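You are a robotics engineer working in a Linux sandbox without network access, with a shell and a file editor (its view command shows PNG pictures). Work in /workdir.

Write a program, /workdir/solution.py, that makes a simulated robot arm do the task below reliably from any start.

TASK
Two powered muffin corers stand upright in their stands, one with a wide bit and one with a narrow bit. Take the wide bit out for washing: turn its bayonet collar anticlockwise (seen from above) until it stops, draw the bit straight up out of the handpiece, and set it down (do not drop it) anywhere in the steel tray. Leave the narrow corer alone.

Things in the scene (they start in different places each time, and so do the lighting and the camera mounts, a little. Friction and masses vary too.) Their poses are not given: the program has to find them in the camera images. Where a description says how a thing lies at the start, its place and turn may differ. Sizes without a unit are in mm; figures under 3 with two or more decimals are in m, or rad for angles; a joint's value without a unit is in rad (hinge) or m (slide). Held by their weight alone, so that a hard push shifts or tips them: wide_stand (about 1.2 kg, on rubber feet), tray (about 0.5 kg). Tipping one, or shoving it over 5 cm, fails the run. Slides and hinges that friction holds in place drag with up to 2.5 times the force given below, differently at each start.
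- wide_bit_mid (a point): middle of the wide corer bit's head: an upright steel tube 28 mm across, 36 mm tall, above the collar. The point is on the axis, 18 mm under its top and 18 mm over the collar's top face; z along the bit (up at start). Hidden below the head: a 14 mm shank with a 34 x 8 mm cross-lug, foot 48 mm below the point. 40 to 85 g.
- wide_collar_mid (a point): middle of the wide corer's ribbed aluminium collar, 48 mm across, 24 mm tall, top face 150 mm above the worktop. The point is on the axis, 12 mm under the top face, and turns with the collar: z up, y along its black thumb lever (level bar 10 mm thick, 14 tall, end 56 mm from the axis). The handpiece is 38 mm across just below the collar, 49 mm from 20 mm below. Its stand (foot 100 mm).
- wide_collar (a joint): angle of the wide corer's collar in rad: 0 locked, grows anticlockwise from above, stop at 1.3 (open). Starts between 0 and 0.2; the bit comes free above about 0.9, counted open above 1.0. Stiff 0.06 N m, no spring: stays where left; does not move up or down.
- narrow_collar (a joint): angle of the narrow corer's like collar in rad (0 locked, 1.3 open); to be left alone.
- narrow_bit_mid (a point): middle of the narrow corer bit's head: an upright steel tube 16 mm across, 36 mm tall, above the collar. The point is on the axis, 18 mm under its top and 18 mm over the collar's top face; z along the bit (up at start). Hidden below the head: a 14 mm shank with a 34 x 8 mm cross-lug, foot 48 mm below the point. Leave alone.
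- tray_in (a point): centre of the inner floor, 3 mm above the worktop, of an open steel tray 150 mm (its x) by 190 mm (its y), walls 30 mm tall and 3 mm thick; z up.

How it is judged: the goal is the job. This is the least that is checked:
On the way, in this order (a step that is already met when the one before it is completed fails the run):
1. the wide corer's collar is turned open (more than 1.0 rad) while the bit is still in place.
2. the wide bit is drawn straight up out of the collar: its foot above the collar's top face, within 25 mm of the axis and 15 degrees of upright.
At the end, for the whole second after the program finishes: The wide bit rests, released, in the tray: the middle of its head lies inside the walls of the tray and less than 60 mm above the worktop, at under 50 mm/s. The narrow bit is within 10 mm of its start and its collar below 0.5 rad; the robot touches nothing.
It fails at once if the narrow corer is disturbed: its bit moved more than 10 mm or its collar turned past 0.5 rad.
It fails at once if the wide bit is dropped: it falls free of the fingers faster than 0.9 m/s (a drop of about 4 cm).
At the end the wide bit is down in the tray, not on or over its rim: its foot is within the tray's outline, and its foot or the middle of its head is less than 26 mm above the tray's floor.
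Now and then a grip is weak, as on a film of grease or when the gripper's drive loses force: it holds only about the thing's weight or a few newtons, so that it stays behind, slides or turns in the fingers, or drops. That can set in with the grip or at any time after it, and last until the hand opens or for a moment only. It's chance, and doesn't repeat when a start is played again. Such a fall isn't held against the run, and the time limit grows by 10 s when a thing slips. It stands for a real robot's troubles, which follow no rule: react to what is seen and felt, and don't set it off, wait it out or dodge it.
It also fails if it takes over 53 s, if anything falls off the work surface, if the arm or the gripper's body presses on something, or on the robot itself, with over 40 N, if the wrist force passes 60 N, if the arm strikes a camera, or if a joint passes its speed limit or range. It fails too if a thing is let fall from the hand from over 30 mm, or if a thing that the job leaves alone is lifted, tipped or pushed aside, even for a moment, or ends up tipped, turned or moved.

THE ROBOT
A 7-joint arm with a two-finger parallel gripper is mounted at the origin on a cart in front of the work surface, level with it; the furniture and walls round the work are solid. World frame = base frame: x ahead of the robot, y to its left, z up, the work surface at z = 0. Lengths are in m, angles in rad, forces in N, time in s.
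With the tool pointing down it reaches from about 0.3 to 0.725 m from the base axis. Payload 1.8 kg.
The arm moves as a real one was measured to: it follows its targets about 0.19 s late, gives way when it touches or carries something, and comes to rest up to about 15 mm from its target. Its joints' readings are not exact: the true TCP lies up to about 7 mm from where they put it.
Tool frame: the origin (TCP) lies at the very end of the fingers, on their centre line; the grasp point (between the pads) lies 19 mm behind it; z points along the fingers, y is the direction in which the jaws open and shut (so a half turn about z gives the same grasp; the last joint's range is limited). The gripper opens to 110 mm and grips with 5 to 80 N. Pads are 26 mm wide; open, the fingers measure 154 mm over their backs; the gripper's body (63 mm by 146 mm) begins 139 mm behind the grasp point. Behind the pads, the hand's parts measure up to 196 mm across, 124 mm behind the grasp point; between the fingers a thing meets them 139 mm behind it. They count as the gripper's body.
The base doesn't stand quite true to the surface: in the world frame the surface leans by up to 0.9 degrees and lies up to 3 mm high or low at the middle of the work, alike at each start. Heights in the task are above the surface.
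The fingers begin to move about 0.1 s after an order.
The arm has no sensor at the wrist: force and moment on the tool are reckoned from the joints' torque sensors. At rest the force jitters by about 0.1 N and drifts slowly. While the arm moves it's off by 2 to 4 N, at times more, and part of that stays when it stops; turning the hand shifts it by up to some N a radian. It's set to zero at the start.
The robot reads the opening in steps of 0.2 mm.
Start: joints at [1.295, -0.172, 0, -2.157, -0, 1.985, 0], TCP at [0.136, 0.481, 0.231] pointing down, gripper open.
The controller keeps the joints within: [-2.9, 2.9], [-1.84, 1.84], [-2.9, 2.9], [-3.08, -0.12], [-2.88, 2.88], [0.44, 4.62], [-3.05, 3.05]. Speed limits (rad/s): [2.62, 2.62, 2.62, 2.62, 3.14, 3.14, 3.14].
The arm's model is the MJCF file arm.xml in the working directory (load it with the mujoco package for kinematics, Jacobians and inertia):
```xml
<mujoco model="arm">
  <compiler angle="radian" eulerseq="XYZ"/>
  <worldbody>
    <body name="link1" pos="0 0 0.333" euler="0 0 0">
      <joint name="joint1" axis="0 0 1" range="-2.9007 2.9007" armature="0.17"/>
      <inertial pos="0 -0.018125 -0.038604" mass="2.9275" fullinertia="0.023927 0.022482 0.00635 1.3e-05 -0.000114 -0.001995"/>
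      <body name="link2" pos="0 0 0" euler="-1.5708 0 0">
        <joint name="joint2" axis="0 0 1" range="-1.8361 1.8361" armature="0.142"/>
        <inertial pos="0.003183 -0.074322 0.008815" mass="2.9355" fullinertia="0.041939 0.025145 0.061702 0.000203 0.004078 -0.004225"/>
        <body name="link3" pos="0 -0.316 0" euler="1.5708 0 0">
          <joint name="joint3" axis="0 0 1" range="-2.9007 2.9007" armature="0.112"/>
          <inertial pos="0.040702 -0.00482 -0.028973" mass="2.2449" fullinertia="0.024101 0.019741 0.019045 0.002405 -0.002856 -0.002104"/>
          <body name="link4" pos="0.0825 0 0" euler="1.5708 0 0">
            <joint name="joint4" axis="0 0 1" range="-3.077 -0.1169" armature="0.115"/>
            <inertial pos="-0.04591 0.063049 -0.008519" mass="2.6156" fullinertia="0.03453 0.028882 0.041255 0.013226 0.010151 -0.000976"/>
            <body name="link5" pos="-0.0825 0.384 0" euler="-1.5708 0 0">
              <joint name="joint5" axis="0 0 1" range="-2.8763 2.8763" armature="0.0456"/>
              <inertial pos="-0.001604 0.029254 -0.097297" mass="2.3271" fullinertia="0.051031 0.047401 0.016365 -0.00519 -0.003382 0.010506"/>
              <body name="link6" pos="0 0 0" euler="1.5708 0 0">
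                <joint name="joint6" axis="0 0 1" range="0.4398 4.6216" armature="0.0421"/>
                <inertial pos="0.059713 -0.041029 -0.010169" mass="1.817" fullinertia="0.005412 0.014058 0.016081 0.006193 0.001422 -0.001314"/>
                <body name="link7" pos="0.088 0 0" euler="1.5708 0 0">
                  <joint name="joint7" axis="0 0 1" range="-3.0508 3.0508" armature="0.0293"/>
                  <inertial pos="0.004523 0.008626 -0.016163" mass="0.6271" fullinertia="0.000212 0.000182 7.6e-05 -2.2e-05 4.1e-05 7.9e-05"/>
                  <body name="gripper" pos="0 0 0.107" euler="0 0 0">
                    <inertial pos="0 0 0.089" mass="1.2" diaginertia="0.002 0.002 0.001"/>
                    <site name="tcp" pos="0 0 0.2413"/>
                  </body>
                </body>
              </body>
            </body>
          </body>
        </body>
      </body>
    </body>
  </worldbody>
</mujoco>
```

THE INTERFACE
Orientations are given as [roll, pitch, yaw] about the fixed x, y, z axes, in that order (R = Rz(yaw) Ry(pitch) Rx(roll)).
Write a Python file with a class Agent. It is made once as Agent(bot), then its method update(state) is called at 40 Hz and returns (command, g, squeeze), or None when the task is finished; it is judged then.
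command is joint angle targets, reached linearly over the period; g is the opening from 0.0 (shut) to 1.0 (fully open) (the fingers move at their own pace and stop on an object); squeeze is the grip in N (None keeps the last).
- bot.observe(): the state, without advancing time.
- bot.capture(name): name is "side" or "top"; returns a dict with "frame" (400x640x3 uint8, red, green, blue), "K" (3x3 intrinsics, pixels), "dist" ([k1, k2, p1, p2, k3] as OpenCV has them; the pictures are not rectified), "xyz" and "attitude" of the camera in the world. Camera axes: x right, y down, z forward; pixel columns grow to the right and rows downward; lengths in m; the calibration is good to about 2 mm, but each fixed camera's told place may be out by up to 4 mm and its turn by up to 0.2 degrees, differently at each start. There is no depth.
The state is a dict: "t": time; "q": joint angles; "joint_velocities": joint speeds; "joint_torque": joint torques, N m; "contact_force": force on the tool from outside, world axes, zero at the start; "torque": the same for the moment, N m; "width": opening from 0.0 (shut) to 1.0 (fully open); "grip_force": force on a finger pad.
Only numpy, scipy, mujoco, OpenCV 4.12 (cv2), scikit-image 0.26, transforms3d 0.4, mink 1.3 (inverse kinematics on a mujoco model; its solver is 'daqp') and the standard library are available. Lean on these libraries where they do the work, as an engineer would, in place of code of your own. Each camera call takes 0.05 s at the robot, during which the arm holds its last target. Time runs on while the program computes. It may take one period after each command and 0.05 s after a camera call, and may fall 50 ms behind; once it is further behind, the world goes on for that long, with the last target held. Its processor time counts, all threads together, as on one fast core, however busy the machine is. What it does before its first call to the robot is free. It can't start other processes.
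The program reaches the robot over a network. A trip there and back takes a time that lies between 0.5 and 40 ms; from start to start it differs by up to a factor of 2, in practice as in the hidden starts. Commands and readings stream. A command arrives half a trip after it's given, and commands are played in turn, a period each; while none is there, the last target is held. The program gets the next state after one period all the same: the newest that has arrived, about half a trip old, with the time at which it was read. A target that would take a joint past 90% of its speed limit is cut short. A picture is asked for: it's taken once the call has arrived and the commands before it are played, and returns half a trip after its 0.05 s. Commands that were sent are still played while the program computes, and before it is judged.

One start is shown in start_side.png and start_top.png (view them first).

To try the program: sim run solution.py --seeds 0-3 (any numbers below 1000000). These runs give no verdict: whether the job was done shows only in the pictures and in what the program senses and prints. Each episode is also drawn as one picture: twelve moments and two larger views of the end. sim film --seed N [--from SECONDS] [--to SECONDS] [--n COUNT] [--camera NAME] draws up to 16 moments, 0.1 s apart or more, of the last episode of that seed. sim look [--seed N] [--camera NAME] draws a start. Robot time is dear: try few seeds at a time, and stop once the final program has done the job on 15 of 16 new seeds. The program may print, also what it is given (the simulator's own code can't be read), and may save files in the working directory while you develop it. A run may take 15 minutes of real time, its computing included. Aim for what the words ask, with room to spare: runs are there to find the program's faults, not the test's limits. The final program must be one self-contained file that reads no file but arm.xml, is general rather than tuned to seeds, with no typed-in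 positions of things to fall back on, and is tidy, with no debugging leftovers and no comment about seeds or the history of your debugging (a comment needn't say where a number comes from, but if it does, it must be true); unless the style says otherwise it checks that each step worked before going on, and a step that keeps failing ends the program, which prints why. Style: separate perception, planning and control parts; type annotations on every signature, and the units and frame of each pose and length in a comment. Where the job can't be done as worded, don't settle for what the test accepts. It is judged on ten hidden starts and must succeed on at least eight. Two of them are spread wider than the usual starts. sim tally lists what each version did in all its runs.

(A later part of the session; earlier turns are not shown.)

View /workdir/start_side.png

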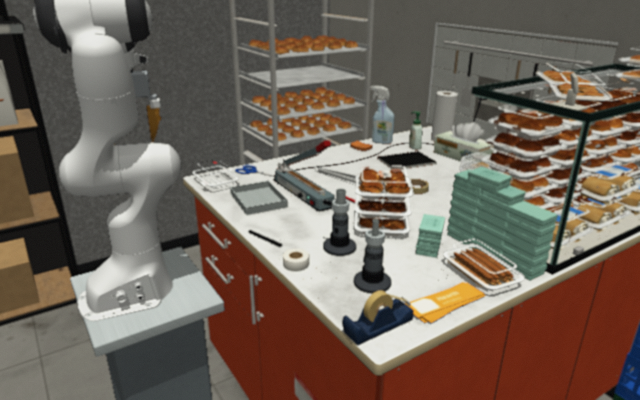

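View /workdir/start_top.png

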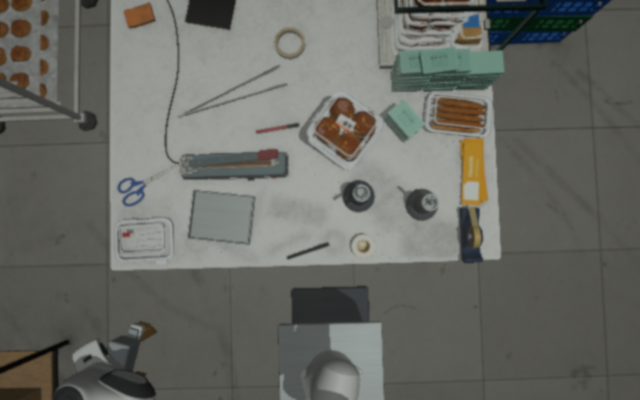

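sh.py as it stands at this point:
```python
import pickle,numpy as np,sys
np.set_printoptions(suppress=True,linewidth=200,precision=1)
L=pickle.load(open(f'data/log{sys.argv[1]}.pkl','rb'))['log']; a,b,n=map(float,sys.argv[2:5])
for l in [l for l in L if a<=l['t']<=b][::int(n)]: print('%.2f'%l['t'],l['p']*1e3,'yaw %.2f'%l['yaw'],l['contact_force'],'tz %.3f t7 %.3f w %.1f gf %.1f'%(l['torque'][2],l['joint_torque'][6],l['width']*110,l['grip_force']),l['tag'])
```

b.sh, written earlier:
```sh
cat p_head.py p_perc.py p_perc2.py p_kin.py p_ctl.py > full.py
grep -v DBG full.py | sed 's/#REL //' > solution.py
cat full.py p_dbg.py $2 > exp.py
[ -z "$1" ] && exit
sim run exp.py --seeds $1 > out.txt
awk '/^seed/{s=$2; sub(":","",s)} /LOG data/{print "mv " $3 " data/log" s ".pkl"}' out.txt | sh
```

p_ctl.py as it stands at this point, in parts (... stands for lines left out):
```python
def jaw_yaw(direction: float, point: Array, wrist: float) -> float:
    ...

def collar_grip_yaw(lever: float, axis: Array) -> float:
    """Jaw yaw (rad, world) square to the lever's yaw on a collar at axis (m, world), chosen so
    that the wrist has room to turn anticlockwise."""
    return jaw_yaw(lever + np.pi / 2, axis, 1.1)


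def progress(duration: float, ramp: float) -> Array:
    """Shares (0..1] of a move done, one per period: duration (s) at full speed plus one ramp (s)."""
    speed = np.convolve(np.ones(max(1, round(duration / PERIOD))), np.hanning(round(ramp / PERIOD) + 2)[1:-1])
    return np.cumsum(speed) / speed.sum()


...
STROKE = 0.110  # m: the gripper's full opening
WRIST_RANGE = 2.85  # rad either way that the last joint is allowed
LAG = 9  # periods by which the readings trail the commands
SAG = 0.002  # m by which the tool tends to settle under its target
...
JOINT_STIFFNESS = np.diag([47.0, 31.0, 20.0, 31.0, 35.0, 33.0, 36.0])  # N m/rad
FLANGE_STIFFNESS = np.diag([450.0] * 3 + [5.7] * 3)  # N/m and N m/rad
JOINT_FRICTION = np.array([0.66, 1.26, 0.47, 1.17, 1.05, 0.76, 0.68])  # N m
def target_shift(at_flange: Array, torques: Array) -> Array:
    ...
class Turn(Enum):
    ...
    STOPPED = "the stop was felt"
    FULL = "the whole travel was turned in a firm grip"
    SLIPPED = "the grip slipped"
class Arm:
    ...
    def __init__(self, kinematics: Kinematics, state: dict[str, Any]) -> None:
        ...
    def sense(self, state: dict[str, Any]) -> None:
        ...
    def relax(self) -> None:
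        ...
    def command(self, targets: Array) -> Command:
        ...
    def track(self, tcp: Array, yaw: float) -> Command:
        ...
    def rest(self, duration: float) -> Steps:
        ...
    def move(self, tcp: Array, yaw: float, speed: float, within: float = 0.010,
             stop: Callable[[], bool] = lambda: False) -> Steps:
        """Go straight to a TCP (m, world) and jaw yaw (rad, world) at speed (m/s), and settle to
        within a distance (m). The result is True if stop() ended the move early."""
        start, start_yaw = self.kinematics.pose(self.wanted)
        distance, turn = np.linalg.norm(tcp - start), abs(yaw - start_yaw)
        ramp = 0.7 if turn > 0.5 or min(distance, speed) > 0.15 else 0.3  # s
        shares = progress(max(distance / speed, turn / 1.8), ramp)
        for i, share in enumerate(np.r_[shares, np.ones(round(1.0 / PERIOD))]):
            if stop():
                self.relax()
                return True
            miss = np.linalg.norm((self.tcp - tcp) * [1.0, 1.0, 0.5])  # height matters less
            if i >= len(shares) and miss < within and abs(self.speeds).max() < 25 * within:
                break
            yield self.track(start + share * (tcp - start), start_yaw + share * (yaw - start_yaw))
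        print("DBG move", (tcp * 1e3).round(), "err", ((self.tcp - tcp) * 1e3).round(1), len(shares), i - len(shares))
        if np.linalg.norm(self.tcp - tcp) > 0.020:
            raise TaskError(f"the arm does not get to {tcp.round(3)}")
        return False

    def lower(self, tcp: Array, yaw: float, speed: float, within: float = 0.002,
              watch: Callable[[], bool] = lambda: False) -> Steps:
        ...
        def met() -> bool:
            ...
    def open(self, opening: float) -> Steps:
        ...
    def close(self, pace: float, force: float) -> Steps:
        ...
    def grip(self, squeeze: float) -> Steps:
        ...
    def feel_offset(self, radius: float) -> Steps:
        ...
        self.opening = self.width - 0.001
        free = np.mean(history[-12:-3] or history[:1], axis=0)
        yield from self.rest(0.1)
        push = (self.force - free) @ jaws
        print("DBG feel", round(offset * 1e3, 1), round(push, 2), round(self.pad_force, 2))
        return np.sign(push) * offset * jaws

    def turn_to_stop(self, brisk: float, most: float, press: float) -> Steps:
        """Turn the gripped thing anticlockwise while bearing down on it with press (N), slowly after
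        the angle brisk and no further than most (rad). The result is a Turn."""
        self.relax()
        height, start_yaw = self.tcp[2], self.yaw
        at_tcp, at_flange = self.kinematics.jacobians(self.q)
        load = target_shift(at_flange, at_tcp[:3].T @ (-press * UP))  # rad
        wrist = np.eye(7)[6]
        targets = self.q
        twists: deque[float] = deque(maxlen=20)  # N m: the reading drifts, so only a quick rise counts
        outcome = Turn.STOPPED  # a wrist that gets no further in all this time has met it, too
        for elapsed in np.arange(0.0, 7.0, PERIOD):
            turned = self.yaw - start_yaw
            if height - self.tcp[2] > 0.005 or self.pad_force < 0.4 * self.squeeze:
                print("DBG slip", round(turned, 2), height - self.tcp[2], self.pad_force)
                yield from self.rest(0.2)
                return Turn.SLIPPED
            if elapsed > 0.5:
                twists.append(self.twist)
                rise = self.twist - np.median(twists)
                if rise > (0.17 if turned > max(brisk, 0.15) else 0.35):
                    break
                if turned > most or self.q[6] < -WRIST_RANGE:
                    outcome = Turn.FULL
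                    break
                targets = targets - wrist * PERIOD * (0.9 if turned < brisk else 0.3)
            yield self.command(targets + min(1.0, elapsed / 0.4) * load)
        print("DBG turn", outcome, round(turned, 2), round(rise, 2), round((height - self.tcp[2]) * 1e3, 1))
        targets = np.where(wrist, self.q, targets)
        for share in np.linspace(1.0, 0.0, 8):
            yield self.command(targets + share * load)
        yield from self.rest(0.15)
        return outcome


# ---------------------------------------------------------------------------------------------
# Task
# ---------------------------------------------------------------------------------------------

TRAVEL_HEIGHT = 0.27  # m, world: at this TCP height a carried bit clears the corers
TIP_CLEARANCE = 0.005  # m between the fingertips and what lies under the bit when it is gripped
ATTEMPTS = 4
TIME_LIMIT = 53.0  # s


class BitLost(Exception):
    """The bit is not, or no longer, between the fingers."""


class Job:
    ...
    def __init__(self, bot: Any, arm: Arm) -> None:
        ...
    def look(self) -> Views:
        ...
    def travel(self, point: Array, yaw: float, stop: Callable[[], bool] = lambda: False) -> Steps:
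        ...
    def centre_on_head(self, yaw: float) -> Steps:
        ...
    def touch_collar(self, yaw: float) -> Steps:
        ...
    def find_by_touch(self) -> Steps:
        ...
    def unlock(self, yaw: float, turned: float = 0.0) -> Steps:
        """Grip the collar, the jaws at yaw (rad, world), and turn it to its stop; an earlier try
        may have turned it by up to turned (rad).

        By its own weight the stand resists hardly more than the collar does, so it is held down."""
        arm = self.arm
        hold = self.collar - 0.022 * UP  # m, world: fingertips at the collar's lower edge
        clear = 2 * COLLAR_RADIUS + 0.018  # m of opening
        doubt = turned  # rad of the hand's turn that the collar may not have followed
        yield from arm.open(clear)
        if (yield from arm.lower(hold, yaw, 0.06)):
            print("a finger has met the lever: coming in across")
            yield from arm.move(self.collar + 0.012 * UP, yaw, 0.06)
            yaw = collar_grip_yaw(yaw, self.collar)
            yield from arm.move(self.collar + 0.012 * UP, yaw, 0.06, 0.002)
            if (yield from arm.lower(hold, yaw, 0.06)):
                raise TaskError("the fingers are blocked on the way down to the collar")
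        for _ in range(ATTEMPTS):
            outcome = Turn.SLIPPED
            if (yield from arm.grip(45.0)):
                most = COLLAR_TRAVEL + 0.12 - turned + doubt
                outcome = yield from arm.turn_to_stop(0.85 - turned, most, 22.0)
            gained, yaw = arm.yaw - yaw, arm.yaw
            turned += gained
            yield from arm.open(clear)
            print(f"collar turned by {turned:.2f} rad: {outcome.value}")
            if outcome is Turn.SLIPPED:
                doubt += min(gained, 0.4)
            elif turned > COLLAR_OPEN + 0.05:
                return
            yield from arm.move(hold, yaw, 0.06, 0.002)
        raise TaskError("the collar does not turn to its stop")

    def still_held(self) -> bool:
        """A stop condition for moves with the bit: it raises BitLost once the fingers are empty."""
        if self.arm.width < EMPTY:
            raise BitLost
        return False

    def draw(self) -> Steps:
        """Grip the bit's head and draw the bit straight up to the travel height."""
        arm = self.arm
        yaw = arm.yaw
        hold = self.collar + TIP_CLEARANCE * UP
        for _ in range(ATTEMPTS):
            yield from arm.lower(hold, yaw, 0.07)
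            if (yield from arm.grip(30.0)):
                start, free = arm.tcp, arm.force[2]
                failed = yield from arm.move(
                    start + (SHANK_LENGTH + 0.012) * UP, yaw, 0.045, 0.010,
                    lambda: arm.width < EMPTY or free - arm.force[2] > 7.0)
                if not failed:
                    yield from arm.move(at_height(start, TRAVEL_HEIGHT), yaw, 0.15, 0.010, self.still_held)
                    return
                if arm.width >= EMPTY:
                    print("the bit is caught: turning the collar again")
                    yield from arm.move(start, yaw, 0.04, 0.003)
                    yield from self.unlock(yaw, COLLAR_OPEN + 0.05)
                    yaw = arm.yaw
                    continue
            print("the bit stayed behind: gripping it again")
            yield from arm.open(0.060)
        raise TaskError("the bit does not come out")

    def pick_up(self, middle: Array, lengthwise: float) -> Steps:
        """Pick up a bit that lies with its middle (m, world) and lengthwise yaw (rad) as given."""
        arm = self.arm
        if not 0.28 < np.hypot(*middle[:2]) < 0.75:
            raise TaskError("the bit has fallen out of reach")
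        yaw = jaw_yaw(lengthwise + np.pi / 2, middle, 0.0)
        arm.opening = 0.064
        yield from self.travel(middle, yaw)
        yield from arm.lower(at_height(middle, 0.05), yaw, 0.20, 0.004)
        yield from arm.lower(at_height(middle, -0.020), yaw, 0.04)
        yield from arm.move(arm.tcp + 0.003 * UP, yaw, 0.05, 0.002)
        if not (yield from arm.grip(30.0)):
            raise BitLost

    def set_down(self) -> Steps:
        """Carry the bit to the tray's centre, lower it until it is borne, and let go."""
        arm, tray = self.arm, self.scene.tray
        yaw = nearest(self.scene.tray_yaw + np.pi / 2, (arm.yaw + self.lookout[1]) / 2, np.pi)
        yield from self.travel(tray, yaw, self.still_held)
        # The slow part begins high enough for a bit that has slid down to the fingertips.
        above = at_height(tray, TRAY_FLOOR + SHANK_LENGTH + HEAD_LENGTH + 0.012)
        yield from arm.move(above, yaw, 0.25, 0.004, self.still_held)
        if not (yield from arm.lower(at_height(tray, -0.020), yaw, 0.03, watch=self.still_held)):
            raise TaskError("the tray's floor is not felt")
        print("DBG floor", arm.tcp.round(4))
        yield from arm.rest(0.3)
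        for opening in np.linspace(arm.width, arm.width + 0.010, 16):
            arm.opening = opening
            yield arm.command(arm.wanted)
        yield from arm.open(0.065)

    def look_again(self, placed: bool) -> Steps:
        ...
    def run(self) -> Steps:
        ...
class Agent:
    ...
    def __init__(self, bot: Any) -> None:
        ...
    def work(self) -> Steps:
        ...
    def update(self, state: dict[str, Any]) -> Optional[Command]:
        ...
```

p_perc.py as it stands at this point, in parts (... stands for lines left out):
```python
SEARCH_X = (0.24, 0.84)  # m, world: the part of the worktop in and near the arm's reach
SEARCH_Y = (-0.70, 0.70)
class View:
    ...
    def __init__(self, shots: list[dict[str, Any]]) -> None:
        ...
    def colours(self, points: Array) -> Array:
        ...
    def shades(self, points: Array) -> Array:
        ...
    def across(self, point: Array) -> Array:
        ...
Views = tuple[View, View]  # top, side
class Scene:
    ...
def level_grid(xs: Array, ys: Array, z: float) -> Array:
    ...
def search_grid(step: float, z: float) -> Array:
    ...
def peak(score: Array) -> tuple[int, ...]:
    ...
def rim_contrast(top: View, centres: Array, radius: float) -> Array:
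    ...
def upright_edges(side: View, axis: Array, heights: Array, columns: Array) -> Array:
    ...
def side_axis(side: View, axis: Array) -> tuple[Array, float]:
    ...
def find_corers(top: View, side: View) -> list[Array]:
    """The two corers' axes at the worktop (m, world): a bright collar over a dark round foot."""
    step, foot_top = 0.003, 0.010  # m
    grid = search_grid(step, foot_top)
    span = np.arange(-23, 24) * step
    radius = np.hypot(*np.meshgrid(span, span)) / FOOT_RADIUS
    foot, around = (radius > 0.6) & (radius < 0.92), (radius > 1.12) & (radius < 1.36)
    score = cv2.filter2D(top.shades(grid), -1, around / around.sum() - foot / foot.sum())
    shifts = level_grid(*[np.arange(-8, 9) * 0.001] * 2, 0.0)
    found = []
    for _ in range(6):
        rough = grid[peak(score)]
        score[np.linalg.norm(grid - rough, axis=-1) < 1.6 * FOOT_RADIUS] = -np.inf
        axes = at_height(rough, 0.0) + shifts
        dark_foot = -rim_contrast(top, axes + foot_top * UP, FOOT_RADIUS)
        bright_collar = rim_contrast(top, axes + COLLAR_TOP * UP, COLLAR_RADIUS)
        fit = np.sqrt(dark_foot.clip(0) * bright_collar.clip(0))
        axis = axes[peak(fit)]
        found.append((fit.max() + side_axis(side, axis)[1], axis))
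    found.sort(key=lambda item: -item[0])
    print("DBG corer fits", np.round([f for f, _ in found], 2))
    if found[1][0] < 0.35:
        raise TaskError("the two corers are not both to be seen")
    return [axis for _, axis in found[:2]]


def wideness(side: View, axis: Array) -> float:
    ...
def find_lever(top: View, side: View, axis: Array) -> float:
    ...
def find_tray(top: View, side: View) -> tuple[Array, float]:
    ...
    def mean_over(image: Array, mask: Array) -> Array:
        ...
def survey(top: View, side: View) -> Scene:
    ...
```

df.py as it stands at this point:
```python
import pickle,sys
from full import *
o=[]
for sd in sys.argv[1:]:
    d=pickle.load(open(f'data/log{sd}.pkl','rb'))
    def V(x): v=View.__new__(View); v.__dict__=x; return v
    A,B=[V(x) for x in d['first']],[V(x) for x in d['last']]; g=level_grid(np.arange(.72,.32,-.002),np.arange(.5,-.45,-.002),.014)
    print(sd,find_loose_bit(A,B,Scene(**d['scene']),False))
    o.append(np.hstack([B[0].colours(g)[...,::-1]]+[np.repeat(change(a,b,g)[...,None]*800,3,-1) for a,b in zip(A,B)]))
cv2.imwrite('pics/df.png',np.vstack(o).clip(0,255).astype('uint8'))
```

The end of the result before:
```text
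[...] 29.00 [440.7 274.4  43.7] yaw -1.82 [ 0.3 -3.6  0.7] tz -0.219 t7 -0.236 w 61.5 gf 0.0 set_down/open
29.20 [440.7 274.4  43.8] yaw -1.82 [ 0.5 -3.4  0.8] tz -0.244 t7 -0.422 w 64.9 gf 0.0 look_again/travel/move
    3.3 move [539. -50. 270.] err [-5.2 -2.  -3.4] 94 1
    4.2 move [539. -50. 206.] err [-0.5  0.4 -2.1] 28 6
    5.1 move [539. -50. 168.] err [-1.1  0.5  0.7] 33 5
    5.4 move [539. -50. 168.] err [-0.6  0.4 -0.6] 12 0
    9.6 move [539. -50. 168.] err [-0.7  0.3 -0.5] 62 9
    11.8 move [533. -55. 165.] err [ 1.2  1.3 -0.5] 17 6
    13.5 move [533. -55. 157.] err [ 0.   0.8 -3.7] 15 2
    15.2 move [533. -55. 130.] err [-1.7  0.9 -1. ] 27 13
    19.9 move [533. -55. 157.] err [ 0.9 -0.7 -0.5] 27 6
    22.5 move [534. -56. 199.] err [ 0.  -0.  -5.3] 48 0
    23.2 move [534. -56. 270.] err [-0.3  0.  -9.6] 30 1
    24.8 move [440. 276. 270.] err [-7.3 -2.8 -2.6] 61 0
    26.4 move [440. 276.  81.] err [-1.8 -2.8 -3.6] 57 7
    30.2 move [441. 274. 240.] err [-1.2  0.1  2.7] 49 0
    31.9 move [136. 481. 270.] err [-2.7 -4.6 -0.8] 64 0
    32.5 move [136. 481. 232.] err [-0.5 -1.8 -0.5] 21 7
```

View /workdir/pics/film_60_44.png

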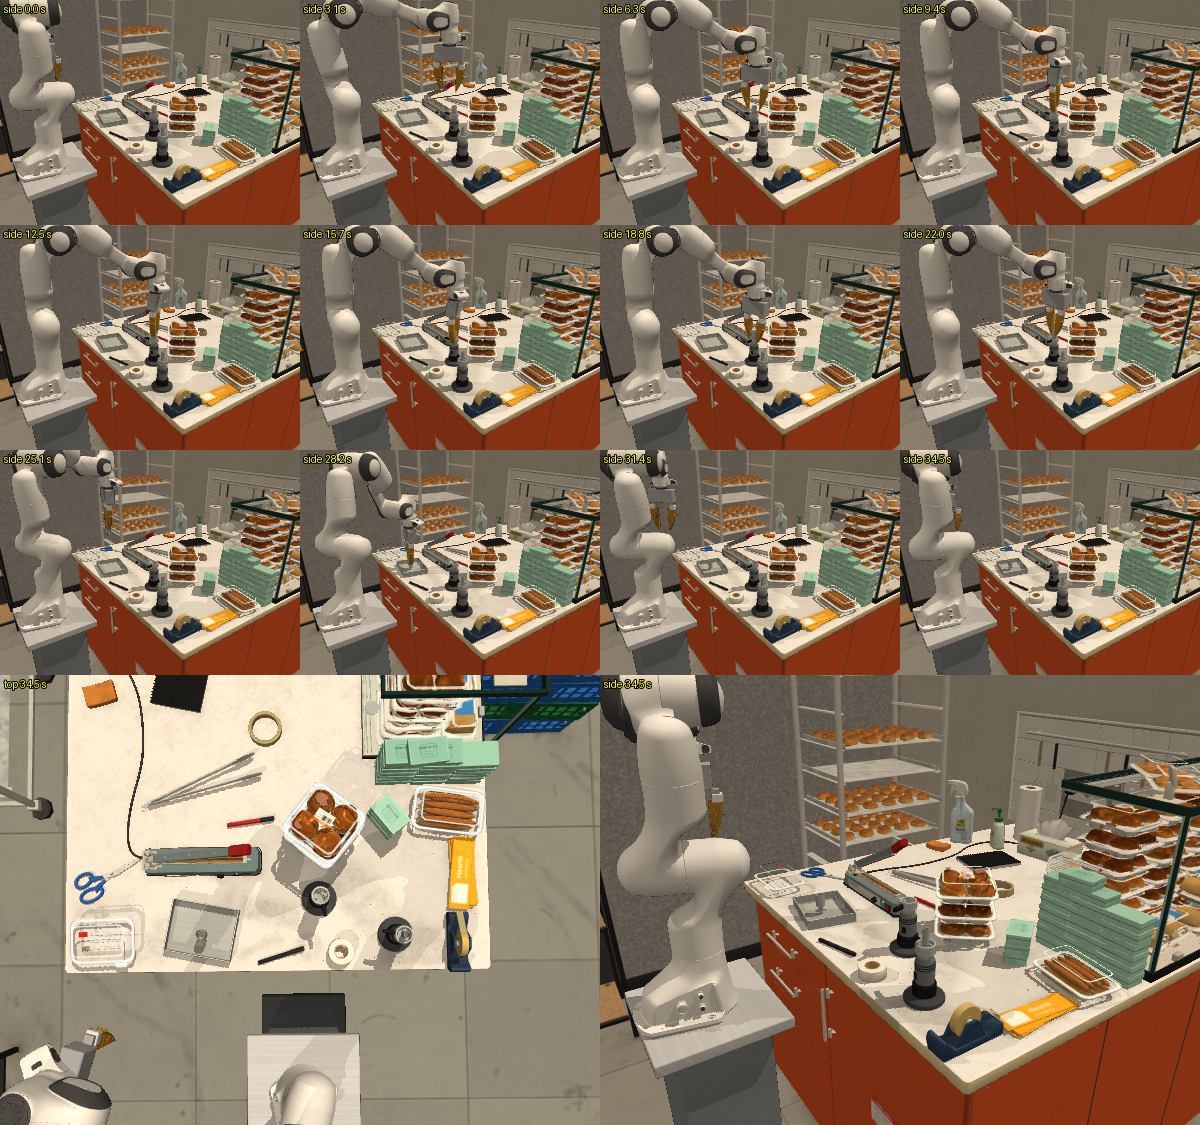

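```bash
cd /workdir; python - <<'E'
s=open('p_ctl.py').read()
a=s.index('    def draw('); b=s.index('    def pick_up')
s=s[:a]+'''    def pull(self, free: float) -> Steps:
        """Raise the gripped bit until its foot is out of the collar. free is the upward force
        reading (N) before the grip. The result is False if the bit resists or is lost."""
        arm, start = self.arm, self.arm.tcp

        def failing() -> bool:
            allowed = 10.0 if arm.tcp[2] - start[2] < 0.010 else 7.0  # N; the corer weighs more
            return arm.width < EMPTY or free - arm.force[2] > allowed

        if not (yield from arm.move(start + (SHANK_LENGTH + 0.012) * UP, arm.yaw, 0.045, 0.010, failing)):
            return True
        if arm.width > EMPTY:
            yield from arm.lower(start, arm.yaw, 0.04, 0.004)
        return False

    def draw(self) -> Steps:
        """Grip the bit's head and draw the bit straight up to the travel height."""
        arm = self.arm
        yaw, catches = arm.yaw, 0
        for _ in range(ATTEMPTS):
            yield from arm.lower(self.collar + TIP_CLEARANCE * UP, yaw, 0.07)
            yield from arm.rest(0.2)
            free = arm.force[2]
            if not (yield from arm.grip(BIT_SQUEEZE)):
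                print("no firm hold on the bit: gripping it again")
            elif (yield from self.pull(free)):
                yield from arm.move(at_height(arm.tcp, TRAVEL_HEIGHT), yaw, 0.15, 0.010, self.check_held)
                return
            elif arm.width < EMPTY:
                print("the bit stayed behind: gripping it again")
            else:
                print("the bit is caught: gripping it again")
                catches += 1
                if catches == 2:
                    yield from self.unlock(yaw, COLLAR_OPEN + 0.05)
                yaw = arm.yaw - 0.13  # a grip at another angle wedges the bit differently
            yield from arm.open(0.050)
        raise TaskError("the bit does not come out")

'''+s[b:]
s=s.replace('still_held','check_held').replace('arm.grip(30.0)','arm.grip(BIT_SQUEEZE)').replace('ATTEMPTS = 4\n','BIT_SQUEEZE = 15.0  # N: light, so that the pads do not wedge the bit in its bore\nCOLLAR_SQUEEZE = 45.0  # N\nHOLD_DOWN = 22.0  # N on the collar while it is turned\nATTEMPTS = 4\n').replace('grip(45.0)','grip(COLLAR_SQUEEZE)').replace('most, 22.0)','most, HOLD_DOWN)')
open('p_ctl.py','w').write(s)
s=open('p_perc.py').read().replace("found[1][0] < 0.35","found[1][0] < 0.5"); open('p_perc.py','w').write(s)
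E
cat > inj.py <<'E'
_B=Agent
class Agent(_B):
    n=0; m=0; weak=0
    def update(s,st):
        c=super().update(st)
        if c is None: return c
        tag=s.log[-1]['tag']
        if 'turn_to_stop' in tag:
            s.n+=1
            if s.n==45: s.weak=1
        if 'open' in tag: s.weak=0
        if s.weak: c=(c[0],c[1],5.)
        if 'set_down/travel' in tag:
            if s.m==0 and np.linalg.norm((s.arm.tcp-s.job.collar)[:2])>.035: s.m=1
        if 1<=s.m<10: s.m+=1; c=(c[0],.33,c[2])
        return c
E
cat > pk.py <<'E'
import pickle,sys,numpy as np
for sd in sys.argv[1:]:
    L=pickle.load(open(f'data/log{sd}.pkl','rb'))['log']; f=[l['contact_force'][2] for l in L if l['tag']=='draw/rest'][-1]
    print(sd,'pull %.1f'%(f-min(l['contact_force'][2] for l in L if 'pull' in l['tag'])))
E
sh b.sh 1,20; grep -v -e fits -e Scene -e ' move' out.txt; python pk.py 1 20; sh b.sh 3,12,32 inj.py;  grep -v -e fits -e Scene -e ' move' -e ' 0.0 ' out.txt
```

```text
seed 1: ran (35.73 s, 0.78 s of it while the program computed)
  peaks (forces smoothed over 0.04 s; joint_speed as a share of its limit): {'wrist_N': 21.34, 'joint_speed': 0.56}
  printed:
    0.0 wideness 0.49 -0.19
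    0.0 lever 122.0 margin 0.76
    0.0 tray 0.68 0.33
    7.6 feel 6.7 1.53 0.87
    10.9 feel 8.3 2.04 1.32
    13.1 collar [ 495.1 -304.1  151.7] [-4.2 -9.2  1.7]
    14.1 gauge 0.0268579185520362
    16.3 grip 44.3 45.0 [ 494.4 -302.2  128.8]
    18.9 turn Turn.STOPPED 1.25 0.22 1.0
    19.5 collar turned by 1.27 rad: the stop was felt
    21.9 grip 25.7 15.0 [ 495.3 -304.7  157.4]
    29.0 floor [0.4759 0.1626 0.0388]
    33.9 blobs [(7, [0.442, -0.27]), (25, [0.476, 0.175])]
    33.9 loose (array([0.47550616, 0.17496383, 0.0182    ]), 1.2558225543294252)
    33.9 done: the wide bit is seen in the tray
    33.9 LOG data/run817976147.pkl
seed 20: ran (36.67 s, 0.67 s of it while the program computed)
  peaks (forces smoothed over 0.04 s; joint_speed as a share of its limit): {'wrist_N': 20.3, 'joint_speed': 0.57}
  printed:
    0.0 wideness 0.03 -0.32
    0.0 lever 94.0 margin 0.04
    0.0 tray 0.58 0.3
    8.0 feel 0.7 -1.04 5.28
    11.8 feel 2.4 2.38 1.33
    13.8 collar [ 486.8 -327.4  151.8] [-2.9  1.4  1.8]
    14.7 gauge 0.026479638009049775
    17.4 grip 44.3 45.0 [ 486.8 -325.4  129.1]
    19.8 turn Turn.STOPPED 1.2 0.3 1.2
    20.4 collar turned by 1.22 rad: the stop was felt
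    22.8 grip 25.5 15.0 [ 487.3 -327.5  157.3]
    30.2 floor [0.436  0.2462 0.0378]
    34.8 blobs [(79, [0.444, 0.273]), (14, [0.517, -0.188]), (37, [0.56, -0.158])]
    34.8 loose (array([0.44434464, 0.27285082, 0.0182    ]), 1.1192410203564598)
    34.8 done: the wide bit is seen in the tray
    34.8 LOG data/run477157219.pkl
seed 1 drawn, picture: /workdir/pics/film_62_1.png
seed 20 drawn, picture: /workdir/pics/film_62_20.png
2 run
1 pull 5.4
20 pull 5.3
seed 3: ran (43.67 s, 0.65 s of it while the program computed)
  peaks (forces smoothed over 0.04 s; joint_speed as a share of its limit): {'wrist_N': 24.58, 'joint_speed': 0.56}
  printed:
    7.9 feel 2.3 1.58 0.92
    11.7 feel 2.7 2.59 1.43
    13.6 collar [ 513.5 -280.3  152. ] [-3.8 -2.   2. ]
    14.7 gauge 0.026479638009049775
    17.2 grip 44.4 45.0 [ 513.1 -278.5  129.2]
    18.3 slip 0.34 0.0016550375333349576 5.193410062156545
    18.7 collar turned by 0.41 rad: the grip slipped
    20.5 grip 44.3 45.0 [ 513.6 -279.3  129.1]
    22.6 turn Turn.STOPPED 0.83 0.26 1.0
    23.2 collar turned by 1.25 rad: the stop was felt
    25.6 grip 26.9 3.6 [ 514.1 -280.6  157.5]
    25.6 no firm hold on the bit: gripping it again
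    27.4 grip 25.3 15.0 [ 513.9 -280.5  157.4]
    30.5 the bit has slipped from the fingers: looking for it
    33.9 blobs [(74, [0.61, -0.039])]
    33.9 loose (array([ 0.61047235, -0.03894321,  0.0182    ]), 1.4193355669454095)
    41.4 the bit has slipped from the fingers: looking for it
    42.2 giving up: the arm does not get to [ 0.613 -0.039  0.24 ]
    42.4 LOG data/run248912285.pkl
seed 12: stopped at 53.00 s: out of time (53.0 s, 0.66 s of it while the program computed)
  peaks (forces smoothed over 0.04 s; joint_speed as a share of its limit): {'wrist_N': 22.1, 'joint_speed': 0.56}
  printed:
    7.4 feel 10.0 1.46 0.82
    11.2 feel 2.0 2.29 1.21
    13.0 collar [ 578.5 -288.9  153.2] [-2.9 -9.4  3.2]
    14.0 gauge 0.026479638009049775
    16.9 grip 44.4 45.0 [ 578.  -287.6  130.4]
    18.1 slip 0.34 0.001834808232317825 5.228355500133761
    18.5 collar turned by 0.41 rad: the grip slipped
    20.1 grip 44.8 45.0 [ 578.5 -287.5  130.3]
    22.2 turn Turn.STOPPED 0.82 0.2 1.0
    22.8 collar turned by 1.23 rad: the stop was felt
    25.2 grip 25.7 15.0 [ 579.  -288.9  158.6]
    28.3 the bit has slipped from the fingers: looking for it
    31.8 blobs [(68, [0.594, -0.014])]
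    31.8 loose (array([ 0.59379097, -0.01401097,  0.0182    ]), 1.511477286552684)
    40.6 grip 0.4 0.8 [583.2  -6.4  30.4]
    40.6 the bit has slipped from the fingers: looking for it
    45.4 blobs [(65, [0.582, -0.015])]
    45.4 loose (array([ 0.58214403, -0.01457838,  0.0182    ]), 1.5263806452165039)
seed 32: ran (50.15 s, 0.7 s of it while the program computed)
  peaks (forces smoothed over 0.04 s; joint_speed as a share of its limit): {'wrist_N': 22.13, 'joint_speed': 0.62}
  printed:
    7.1 feel 12.3 1.24 0.85
    10.6 feel 4.6 2.33 1.34
    12.7 collar [ 441.3 -310.2  150.8] [ -6.  -11.2   0.8]
    13.9 gauge 0.026479638009049775
    16.7 grip 44.4 45.0 [ 441.2 -308.7  128.2]
    17.8 slip 0.34 0.001622656219015195 5.152137633904772
    18.2 collar turned by 0.41 rad: the grip slipped
    20.1 grip 44.3 45.0 [ 441.8 -308.9  128.1]
    22.2 turn Turn.STOPPED 0.83 0.25 0.9
    22.8 collar turned by 1.26 rad: the stop was felt
    25.2 grip 25.7 15.0 [ 442.  -310.2  156.3]
    28.3 the bit has slipped from the fingers: looking for it
    31.8 blobs [(73, [0.508, -0.037])]
    31.8 loose (array([ 0.50810585, -0.03727114,  0.0182    ]), 1.2641970553768496)
    39.6 grip 25.5 15.0 [507.7 -36.7   2.4]
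    47.2 floor [0.4922 0.3488 0.0049]
    48.9 done: the wide bit was felt to land in the tray; no time is left to look
    48.9 LOG data/run595724212.pkl
seed 3 drawn, picture: /workdir/pics/film_65_3.png
seed 12 drawn, picture: /workdir/pics/film_65_12.png
seed 32 drawn, picture: /workdir/pics/film_65_32.png
3 run
```

View /workdir/pics/film_65_3.png

View /workdir/pics/film_65_12.png

```bash
cd /workdir; python sh.py 3 25.1 25.8 2; python sh.py 3 37.6 42.4 8; grep -n -B2 'giving up' out.txt
```

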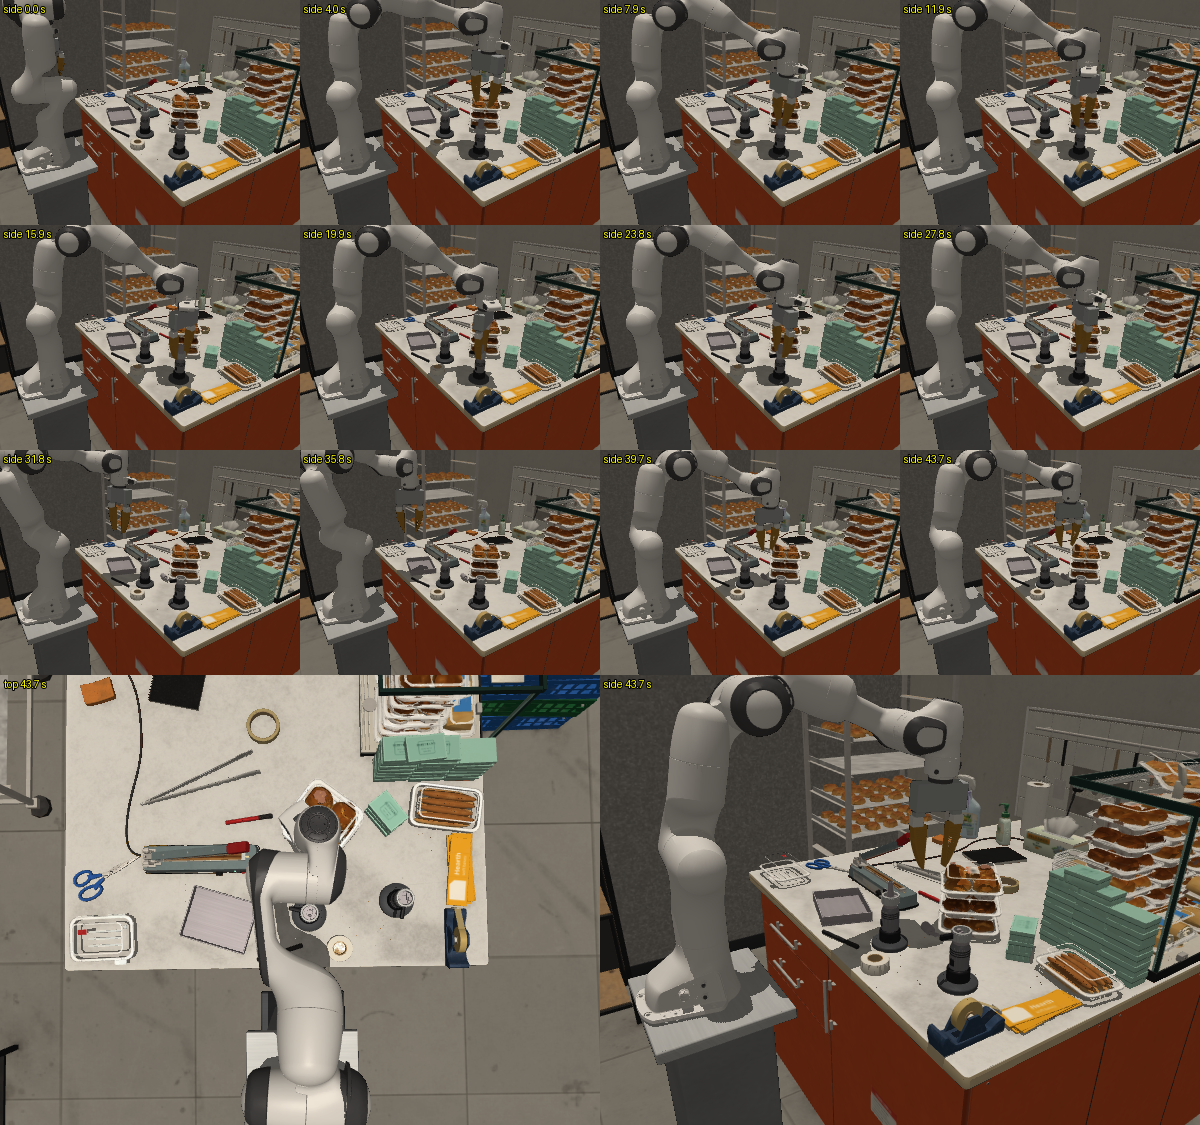

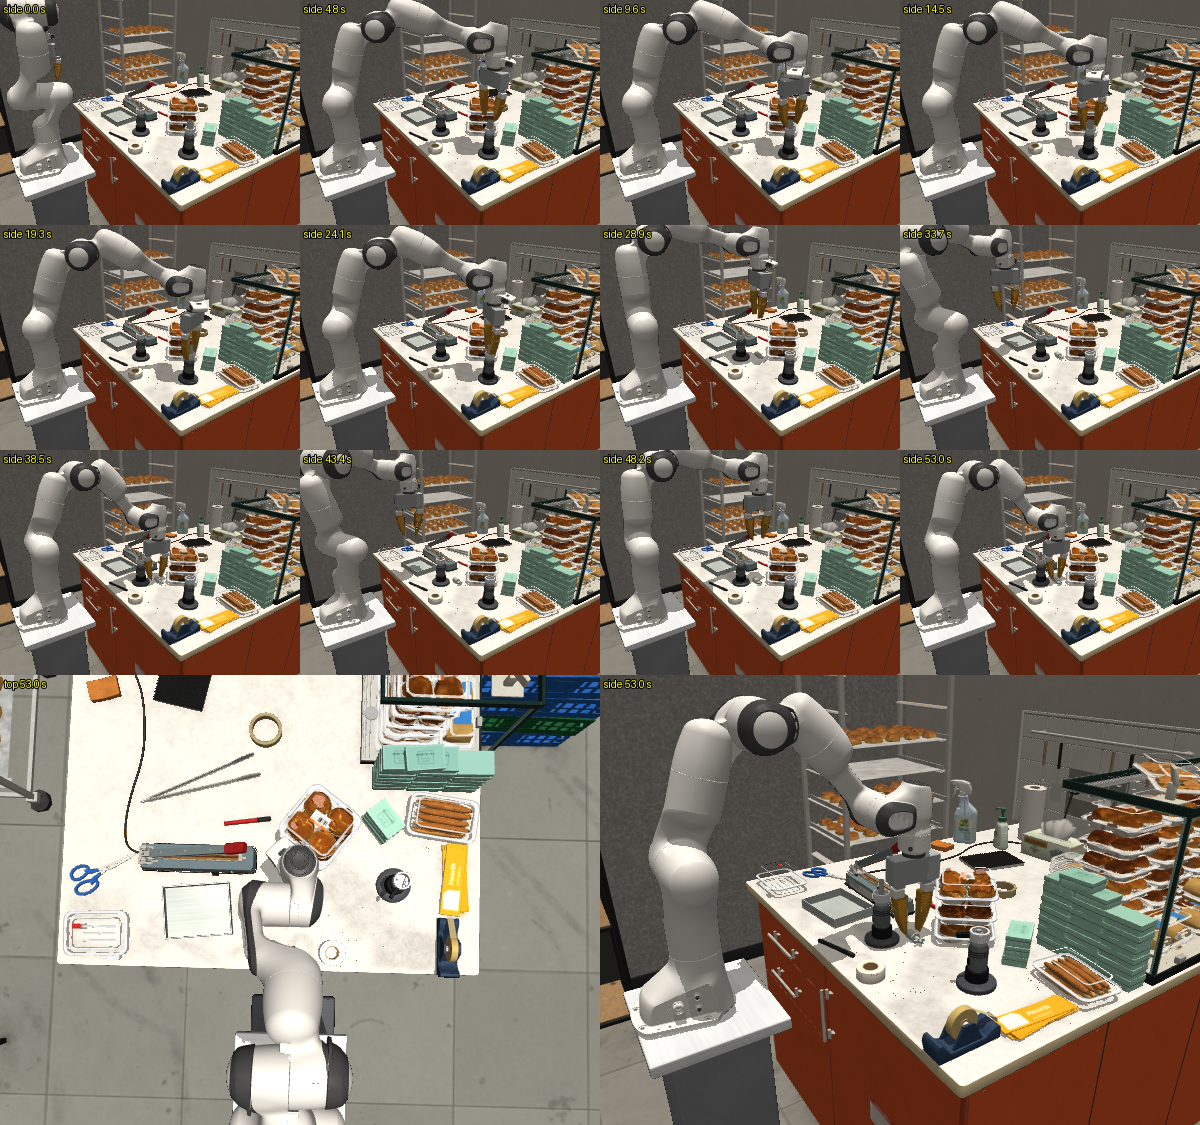

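```text
25.12 [ 514.1 -280.6  157.4] yaw -1.75 [-0.4 -1.8 -1. ] tz -0.076 t7 -0.111 w 35.4 gf 0.0 draw/grip/close
25.17 [ 514.  -280.6  157.5] yaw -1.75 [-0.4 -1.8 -1. ] tz -0.078 t7 -0.144 w 33.5 gf 0.0 draw/grip/close
25.22 [ 514.1 -280.6  157.5] yaw -1.75 [-0.3 -1.8 -1. ] tz -0.069 t7 -0.121 w 31.4 gf 0.0 draw/grip/close
25.27 [ 514.1 -280.6  157.5] yaw -1.75 [-0.4 -1.8 -1. ] tz -0.077 t7 -0.115 w 29.5 gf 0.0 draw/grip/close
25.32 [ 514.1 -280.6  157.5] yaw -1.75 [-0.3 -0.9 -0.5] tz -0.083 t7 -0.068 w 27.4 gf 0.9 draw/grip/close
25.37 [ 514.1 -280.6  157.5] yaw -1.75 [ 0.1 -1.4 -0.6] tz -0.073 t7 -0.126 w 25.7 gf 15.2 draw/grip/rest
25.42 [ 514.1 -280.6  157.5] yaw -1.75 [-0.1 -1.5 -0.7] tz -0.086 t7 -0.162 w 25.7 gf 15.0 draw/grip/rest
25.47 [ 514.1 -280.5  157.5] yaw -1.75 [-0.1 -1.4 -0.7] tz -0.086 t7 -0.134 w 25.7 gf 15.0 draw/grip/rest
25.52 [ 514.1 -280.6  157.5] yaw -1.75 [-0.1 -1.7 -0.9] tz -0.091 t7 -0.133 w 25.7 gf 10.8 draw/grip/rest
25.57 [ 514.1 -280.6  157.5] yaw -1.75 [-0.2 -1.7 -1. ] tz -0.085 t7 -0.071 w 26.7 gf 4.2 draw/grip/rest
25.62 [ 514.1 -280.6  157.5] yaw -1.75 [-0.2 -1.7 -1. ] tz -0.085 t7 -0.072 w 26.9 gf 3.7 draw/grip/rest
25.67 [ 514.1 -280.6  157.5] yaw -1.75 [-0.2 -1.8 -0.9] tz -0.074 t7 -0.125 w 26.9 gf 3.6 draw/open
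25.72 [ 514.1 -280.6  157.5] yaw -1.75 [-0.1 -1.9 -0.9] tz -0.082 t7 -0.145 w 26.9 gf 3.6 draw/open
25.77 [ 514.1 -280.6  157.5] yaw -1.75 [-0.4 -2.  -1. ] tz -0.064 t7 -0.151 w 29.9 gf 0.0 draw/open
37.62 [612.6 -38.5 219.2] yaw -0.15 [-0.3 -1.1 -1.2] tz -0.001 t7 -0.295 w 63.9 gf 0.0 pick_up/lower/move
37.82 [613.4 -38.6 177.8] yaw -0.15 [-10.5   0.6  30.3] tz 0.020 t7 -0.250 w 63.9 gf 19.4 pick_up/lower/move
38.02 [612.8 -38.6 183.2] yaw -0.15 [-3.1  0.   2.5] tz 0.067 t7 -0.098 w 63.9 gf 1.3 pick_up/move
38.22 [612.4 -38.5 183.7] yaw -0.15 [-1.6 -0.6  1.2] tz 0.035 t7 -0.198 w 63.9 gf 1.1 pick_up/move
38.42 [612.4 -38.5 183.7] yaw -0.15 [-1.4 -0.6  1.1] tz 0.030 t7 -0.254 w 63.9 gf 1.1 pick_up/move
38.62 [612.4 -38.6 183.6] yaw -0.15 [-1.3 -0.7  1.6] tz 0.030 t7 -0.253 w 63.9 gf 1.3 pick_up/move
38.82 [612.3 -38.5 183.3] yaw -0.15 [-1.2 -0.6  2.1] tz 0.041 t7 -0.186 w 63.9 gf 1.6 pick_up/move
39.02 [612.3 -38.5 183.1] yaw -0.15 [-1.  -0.5  2.7] tz 0.033 t7 -0.233 w 63.9 gf 1.8 pick_up/move
39.22 [612.3 -38.5 182.9] yaw -0.15 [-1.1 -0.5  3.2] tz 0.037 t7 -0.213 w 63.9 gf 2.0 pick_up/grip/close
39.42 [612.9 -38.6 183.6] yaw -0.15 [ 0.9 -0.4  1.4] tz 0.027 t7 -0.049 w 60.3 gf 1.0 pick_up/grip/close
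39.62 [613.3 -38.6 183.8] yaw -0.15 [ 0.5 -0.2  0.5] tz 0.037 t7 -0.020 w 52.4 gf 0.6 pick_up/grip/close
39.82 [613.3 -38.6 183.8] yaw -0.15 [-0.4 -0.1 -0.1] tz 0.037 t7 -0.011 w 44.4 gf 0.2 pick_up/grip/close
40.02 [613.3 -38.6 183.7] yaw -0.15 [-1.  -0.3 -0.5] tz 0.041 t7 -0.000 w 36.3 gf 0.0 pick_up/grip/close
40.22 [613.3 -38.6 183.7] yaw -0.15 [-0.8 -0.2 -0.6] tz 0.025 t7 0.029 w 28.4 gf 0.0 pick_up/grip/close
40.42 [613.3 -38.6 183.8] yaw -0.15 [-0.9 -0.3 -0.6] tz 0.029 t7 -0.004 w 20.4 gf 0.0 pick_up/grip/close
40.62 [613.3 -38.6 183.8] yaw -0.15 [-0.9 -0.3 -0.6] tz 0.036 t7 0.030 w 12.3 gf 0.0 pick_up/grip/close
40.82 [613.3 -38.6 183.8] yaw -0.15 [-1.  -0.3 -0.6] tz 0.039 t7 -0.019 w 4.4 gf 0.0 pick_up/grip/close
41.02 [613.3 -38.6 183.8] yaw -0.15 [-0.9 -0.3 -0.5] tz 0.028 t7 -0.020 w 0.4 gf 0.0 pick_up/grip/close
41.22 [613.3 -38.6 183.8] yaw -0.15 [-1.  -0.2 -0.6] tz 0.030 t7 0.010 w 0.4 gf 0.0 pick_up/grip/rest
41.42 [613.3 -38.6 183.8] yaw -0.15 [-0.9 -0.3 -0.6] tz 0.031 t7 -0.006 w 0.4 gf 0.0 look_again/open
41.62 [613.3 -38.6 183.8] yaw -0.15 [-0.9 -0.2 -0.6] tz 0.034 t7 -0.019 w 35.9 gf 0.0 look_again/open
41.82 [612.9 -38.6 183.7] yaw -0.15 [-3.6 -0.   2.3] tz 0.031 t7 -0.001 w 64.5 gf 1.4 look_again/travel/move
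42.02 [611.1 -38.5 187.6] yaw -0.15 [-0.9 -1.1 -2.6] tz 0.004 t7 -0.153 w 65.1 gf 0.0 look_again/travel/move
42.22 [612.1 -38.5 219.8] yaw -0.15 [-0.3 -1.2 -1.7] tz 0.008 t7 -0.142 w 65.1 gf 0.0 
43-    41.4 the bit has slipped from the fingers: looking for it
44-    42.2 move [613. -39. 240.] err [ -2.    0.2 -30.6] 17 0
45:    42.2 giving up: the arm does not get to [ 0.613 -0.039  0.24 ]
```

```bash
cd /workdir; python - <<'E'
def rep(a,b):
    global s
    assert s.count(a)==1,(s.count(a),a); s=s.replace(a,b)
s=open('p_ctl.py').read()
rep("if np.linalg.norm(self.tcp - tcp) > 0.020:","if miss > within + 0.015:")
rep('''def progress(''','''def pick_up_grips(middle: Array, lengthwise: float, scene: Scene) -> list[tuple[float, float]]:
    """Jaw yaws (rad, world) and openings (m), best first, for a bit lying with this middle (m, world)
    and lengthwise yaw (rad, world). Grips that bring the hand close to a corer are left out."""
    grips = []
    for skew, opening in ((0.0, 0.056), (0.7, 0.074), (-0.7, 0.074), (np.pi / 2, 0.098)):
        yaw = jaw_yaw(lengthwise + np.pi / 2 + skew, middle, 0.0)
        axes = heading(yaw + np.array([0.0, np.pi / 2]))
        gaps = [np.linalg.norm((abs(axes @ (corer - middle)) - np.array(HAND_SIZE) / 2).clip(0))
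                for corer in (scene.wide, scene.narrow)]
        if gaps[0] > COLLAR_RADIUS and gaps[1] > COLLAR_RADIUS + 0.010:
            grips.append((yaw, opening))
    return grips


def progress(''')
a=s.index('        yaw = jaw_yaw(lengthwise + np.pi / 2, middle'); b=s.index('    def set_down')
s=s[:a]+'''        for yaw, opening in pick_up_grips(middle, lengthwise, self.scene):
            arm.opening = opening
            yield from self.travel(middle, yaw)
            if not (yield from arm.lower(at_height(middle, 0.04), yaw, 0.10, 0.004)):
                yield from arm.lower(at_height(middle, -0.020), yaw, 0.04)
            if arm.tcp[2] < 1.5 * WIDE_RADIUS:
                yield from arm.move(arm.tcp + 0.003 * UP, yaw, 0.05, 0.002)
                if not (yield from arm.grip(CARRY_SQUEEZE)):
                    raise BitLost
                return
            print("the way down to the fallen bit is blocked")
        raise TaskError("the fallen bit lies where the hand cannot get at it")

'''+s[b:]
rep("COLLAR_SQUEEZE = 45","CARRY_SQUEEZE = 30.0  # N\nCOLLAR_SQUEEZE = 45")
s=s.replace("BIT_SQUEEZE","DRAW_SQUEEZE")
rep("            elif (yield from self.pull(free)):\n","            elif (yield from self.pull(free)):\n                arm.squeeze = CARRY_SQUEEZE\n")
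open('p_ctl.py','w').write(s)
s=open('p_kin.py').read()
rep("\n\nclass Kin","\nHAND_SIZE = (0.196, 0.063)  # m, tool frame: the hand's outline along the jaws and square to them\n\n\nclass Kin")
open('p_kin.py','w').write(s)
E
sed -i 's/s.n==45/s.n==-1/' inj.py
cat > inj2.py <<'E'
_B=Agent
_fl=find_lever
def find_lever(*a): return _fl(*a)+np.pi/2
class Agent(_B):
    m=0
    def update(s,st):
        c=super().update(st)
        if c is None: return c
        if 'pull' in s.log[-1]['tag'] and s.m==0:
            if s.arm.tcp[2]-s.job.collar[2]>.038: s.m=1
            else: c=(c[0],.29,c[2])
        return c
E
sh b.sh 3,12 inj.py;  grep -v -e fits -e Scene -e ' move' -e ' 0.0 ' out.txt; sh b.sh 4 inj2.py;  grep -v -e fits -e Scene -e ' move' -e ' 0.0 ' out.txt
```

```text
seed 3: ran (47.91 s, 0.72 s of it while the program computed)
  peaks (forces smoothed over 0.04 s; joint_speed as a share of its limit): {'wrist_N': 20.77, 'joint_speed': 0.68}
  printed:
    8.0 feel 2.3 1.65 0.92
    11.7 feel 2.7 2.68 1.43
    13.7 collar [ 513.5 -280.3  152. ] [-3.8 -2.   2. ]
    14.7 gauge 0.026479638009049775
    17.3 grip 44.4 45.0 [ 513.1 -278.5  129.2]
    19.5 turn Turn.STOPPED 1.12 0.25 1.2
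    20.0 collar turned by 1.14 rad: the stop was felt
    22.5 grip 25.7 15.0 [ 514.1 -280.4  157.5]
    25.5 the bit has slipped from the fingers: looking for it
    29.0 blobs [(75, [0.559, 0.002])]
    29.0 loose (array([0.55903947, 0.00154214, 0.0182    ]), 1.3023353494267726)
    37.7 grip 24.6 29.9 [559.1   1.    3.2]
    45.0 floor [0.4675 0.2215 0.0045]
    46.6 done: the wide bit was felt to land in the tray; no time is left to look
    46.6 LOG data/run556197028.pkl
seed 12: ran (51.38 s, 0.72 s of it while the program computed)
  peaks (forces smoothed over 0.04 s; joint_speed as a share of its limit): {'wrist_N': 19.95, 'joint_speed': 0.56}
  printed:
    7.4 feel 10.0 1.57 0.81
    11.2 feel 2.0 2.29 1.21
    13.1 collar [ 578.5 -288.9  153.2] [-2.9 -9.4  3.2]
    14.1 gauge 0.026479638009049775
    17.0 grip 44.4 45.0 [ 578.  -287.6  130.3]
    18.7 turn Turn.STOPPED 0.86 0.23 1.3
    19.3 collar turned by 0.91 rad: the stop was felt
    20.5 grip 44.4 45.0 [ 577.9 -288.1  129.8]
    22.0 turn Turn.STOPPED 0.22 0.21 1.0
    22.6 collar turned by 1.15 rad: the stop was felt
    25.0 grip 25.7 15.0 [ 579.  -288.7  158.6]
    28.1 the bit has slipped from the fingers: looking for it
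    31.6 blobs [(67, [0.606, 0.036])]
    31.6 loose (array([0.60621657, 0.0363442 , 0.0182    ]), 1.4851953888018399)
    41.3 grip 25.3 29.3 [602.1  39.6   4.6]
    48.5 floor [0.4921 0.2735 0.0056]
    50.1 done: the wide bit was felt to land in the tray; no time is left to look
    50.1 LOG data/run179616647.pkl
seed 3 drawn, picture: /workdir/pics/film_67_3.png
seed 12 drawn, picture: /workdir/pics/film_67_12.png
2 run
seed 4: ran (49.68 s, 0.75 s of it while the program computed)
  peaks (forces smoothed over 0.04 s; joint_speed as a share of its limit): {'wrist_N': 20.85, 'joint_speed': 0.56}
  printed:
    6.9 feel 4.7 2.23 1.11
    10.5 feel 5.1 1.57 0.83
    12.5 collar [485.2  21.3 150.9] [ 2.5 -6.3  0.9]
    13.4 gauge 0.027236199095022628
    14.3 a finger has met the lever: coming in across
    19.0 grip 44.3 45.0 [484.5  20.4 128.4]
    21.3 turn Turn.STOPPED 1.16 0.17 1.2
    21.9 collar turned by 1.18 rad: the stop was felt
    24.3 grip 25.7 15.0 [485.4  20.8 156.1]
    25.7 the bit has slipped from the fingers: looking for it
    29.4 blobs []
    29.4 loose None
    36.7 grip 25.7 15.0 [483.5  21.  155.2]
    43.1 floor [0.4839 0.2031 0.0375]
    47.9 blobs [(37, [0.482, 0.208])]
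    47.9 loose (array([0.48225448, 0.20817729, 0.0182    ]), 0.9613127875753271)
    47.9 done: the wide bit is seen in the tray
    47.9 LOG data/run114400487.pkl
seed 4 drawn, picture: /workdir/pics/film_68_4.png
1 run
```

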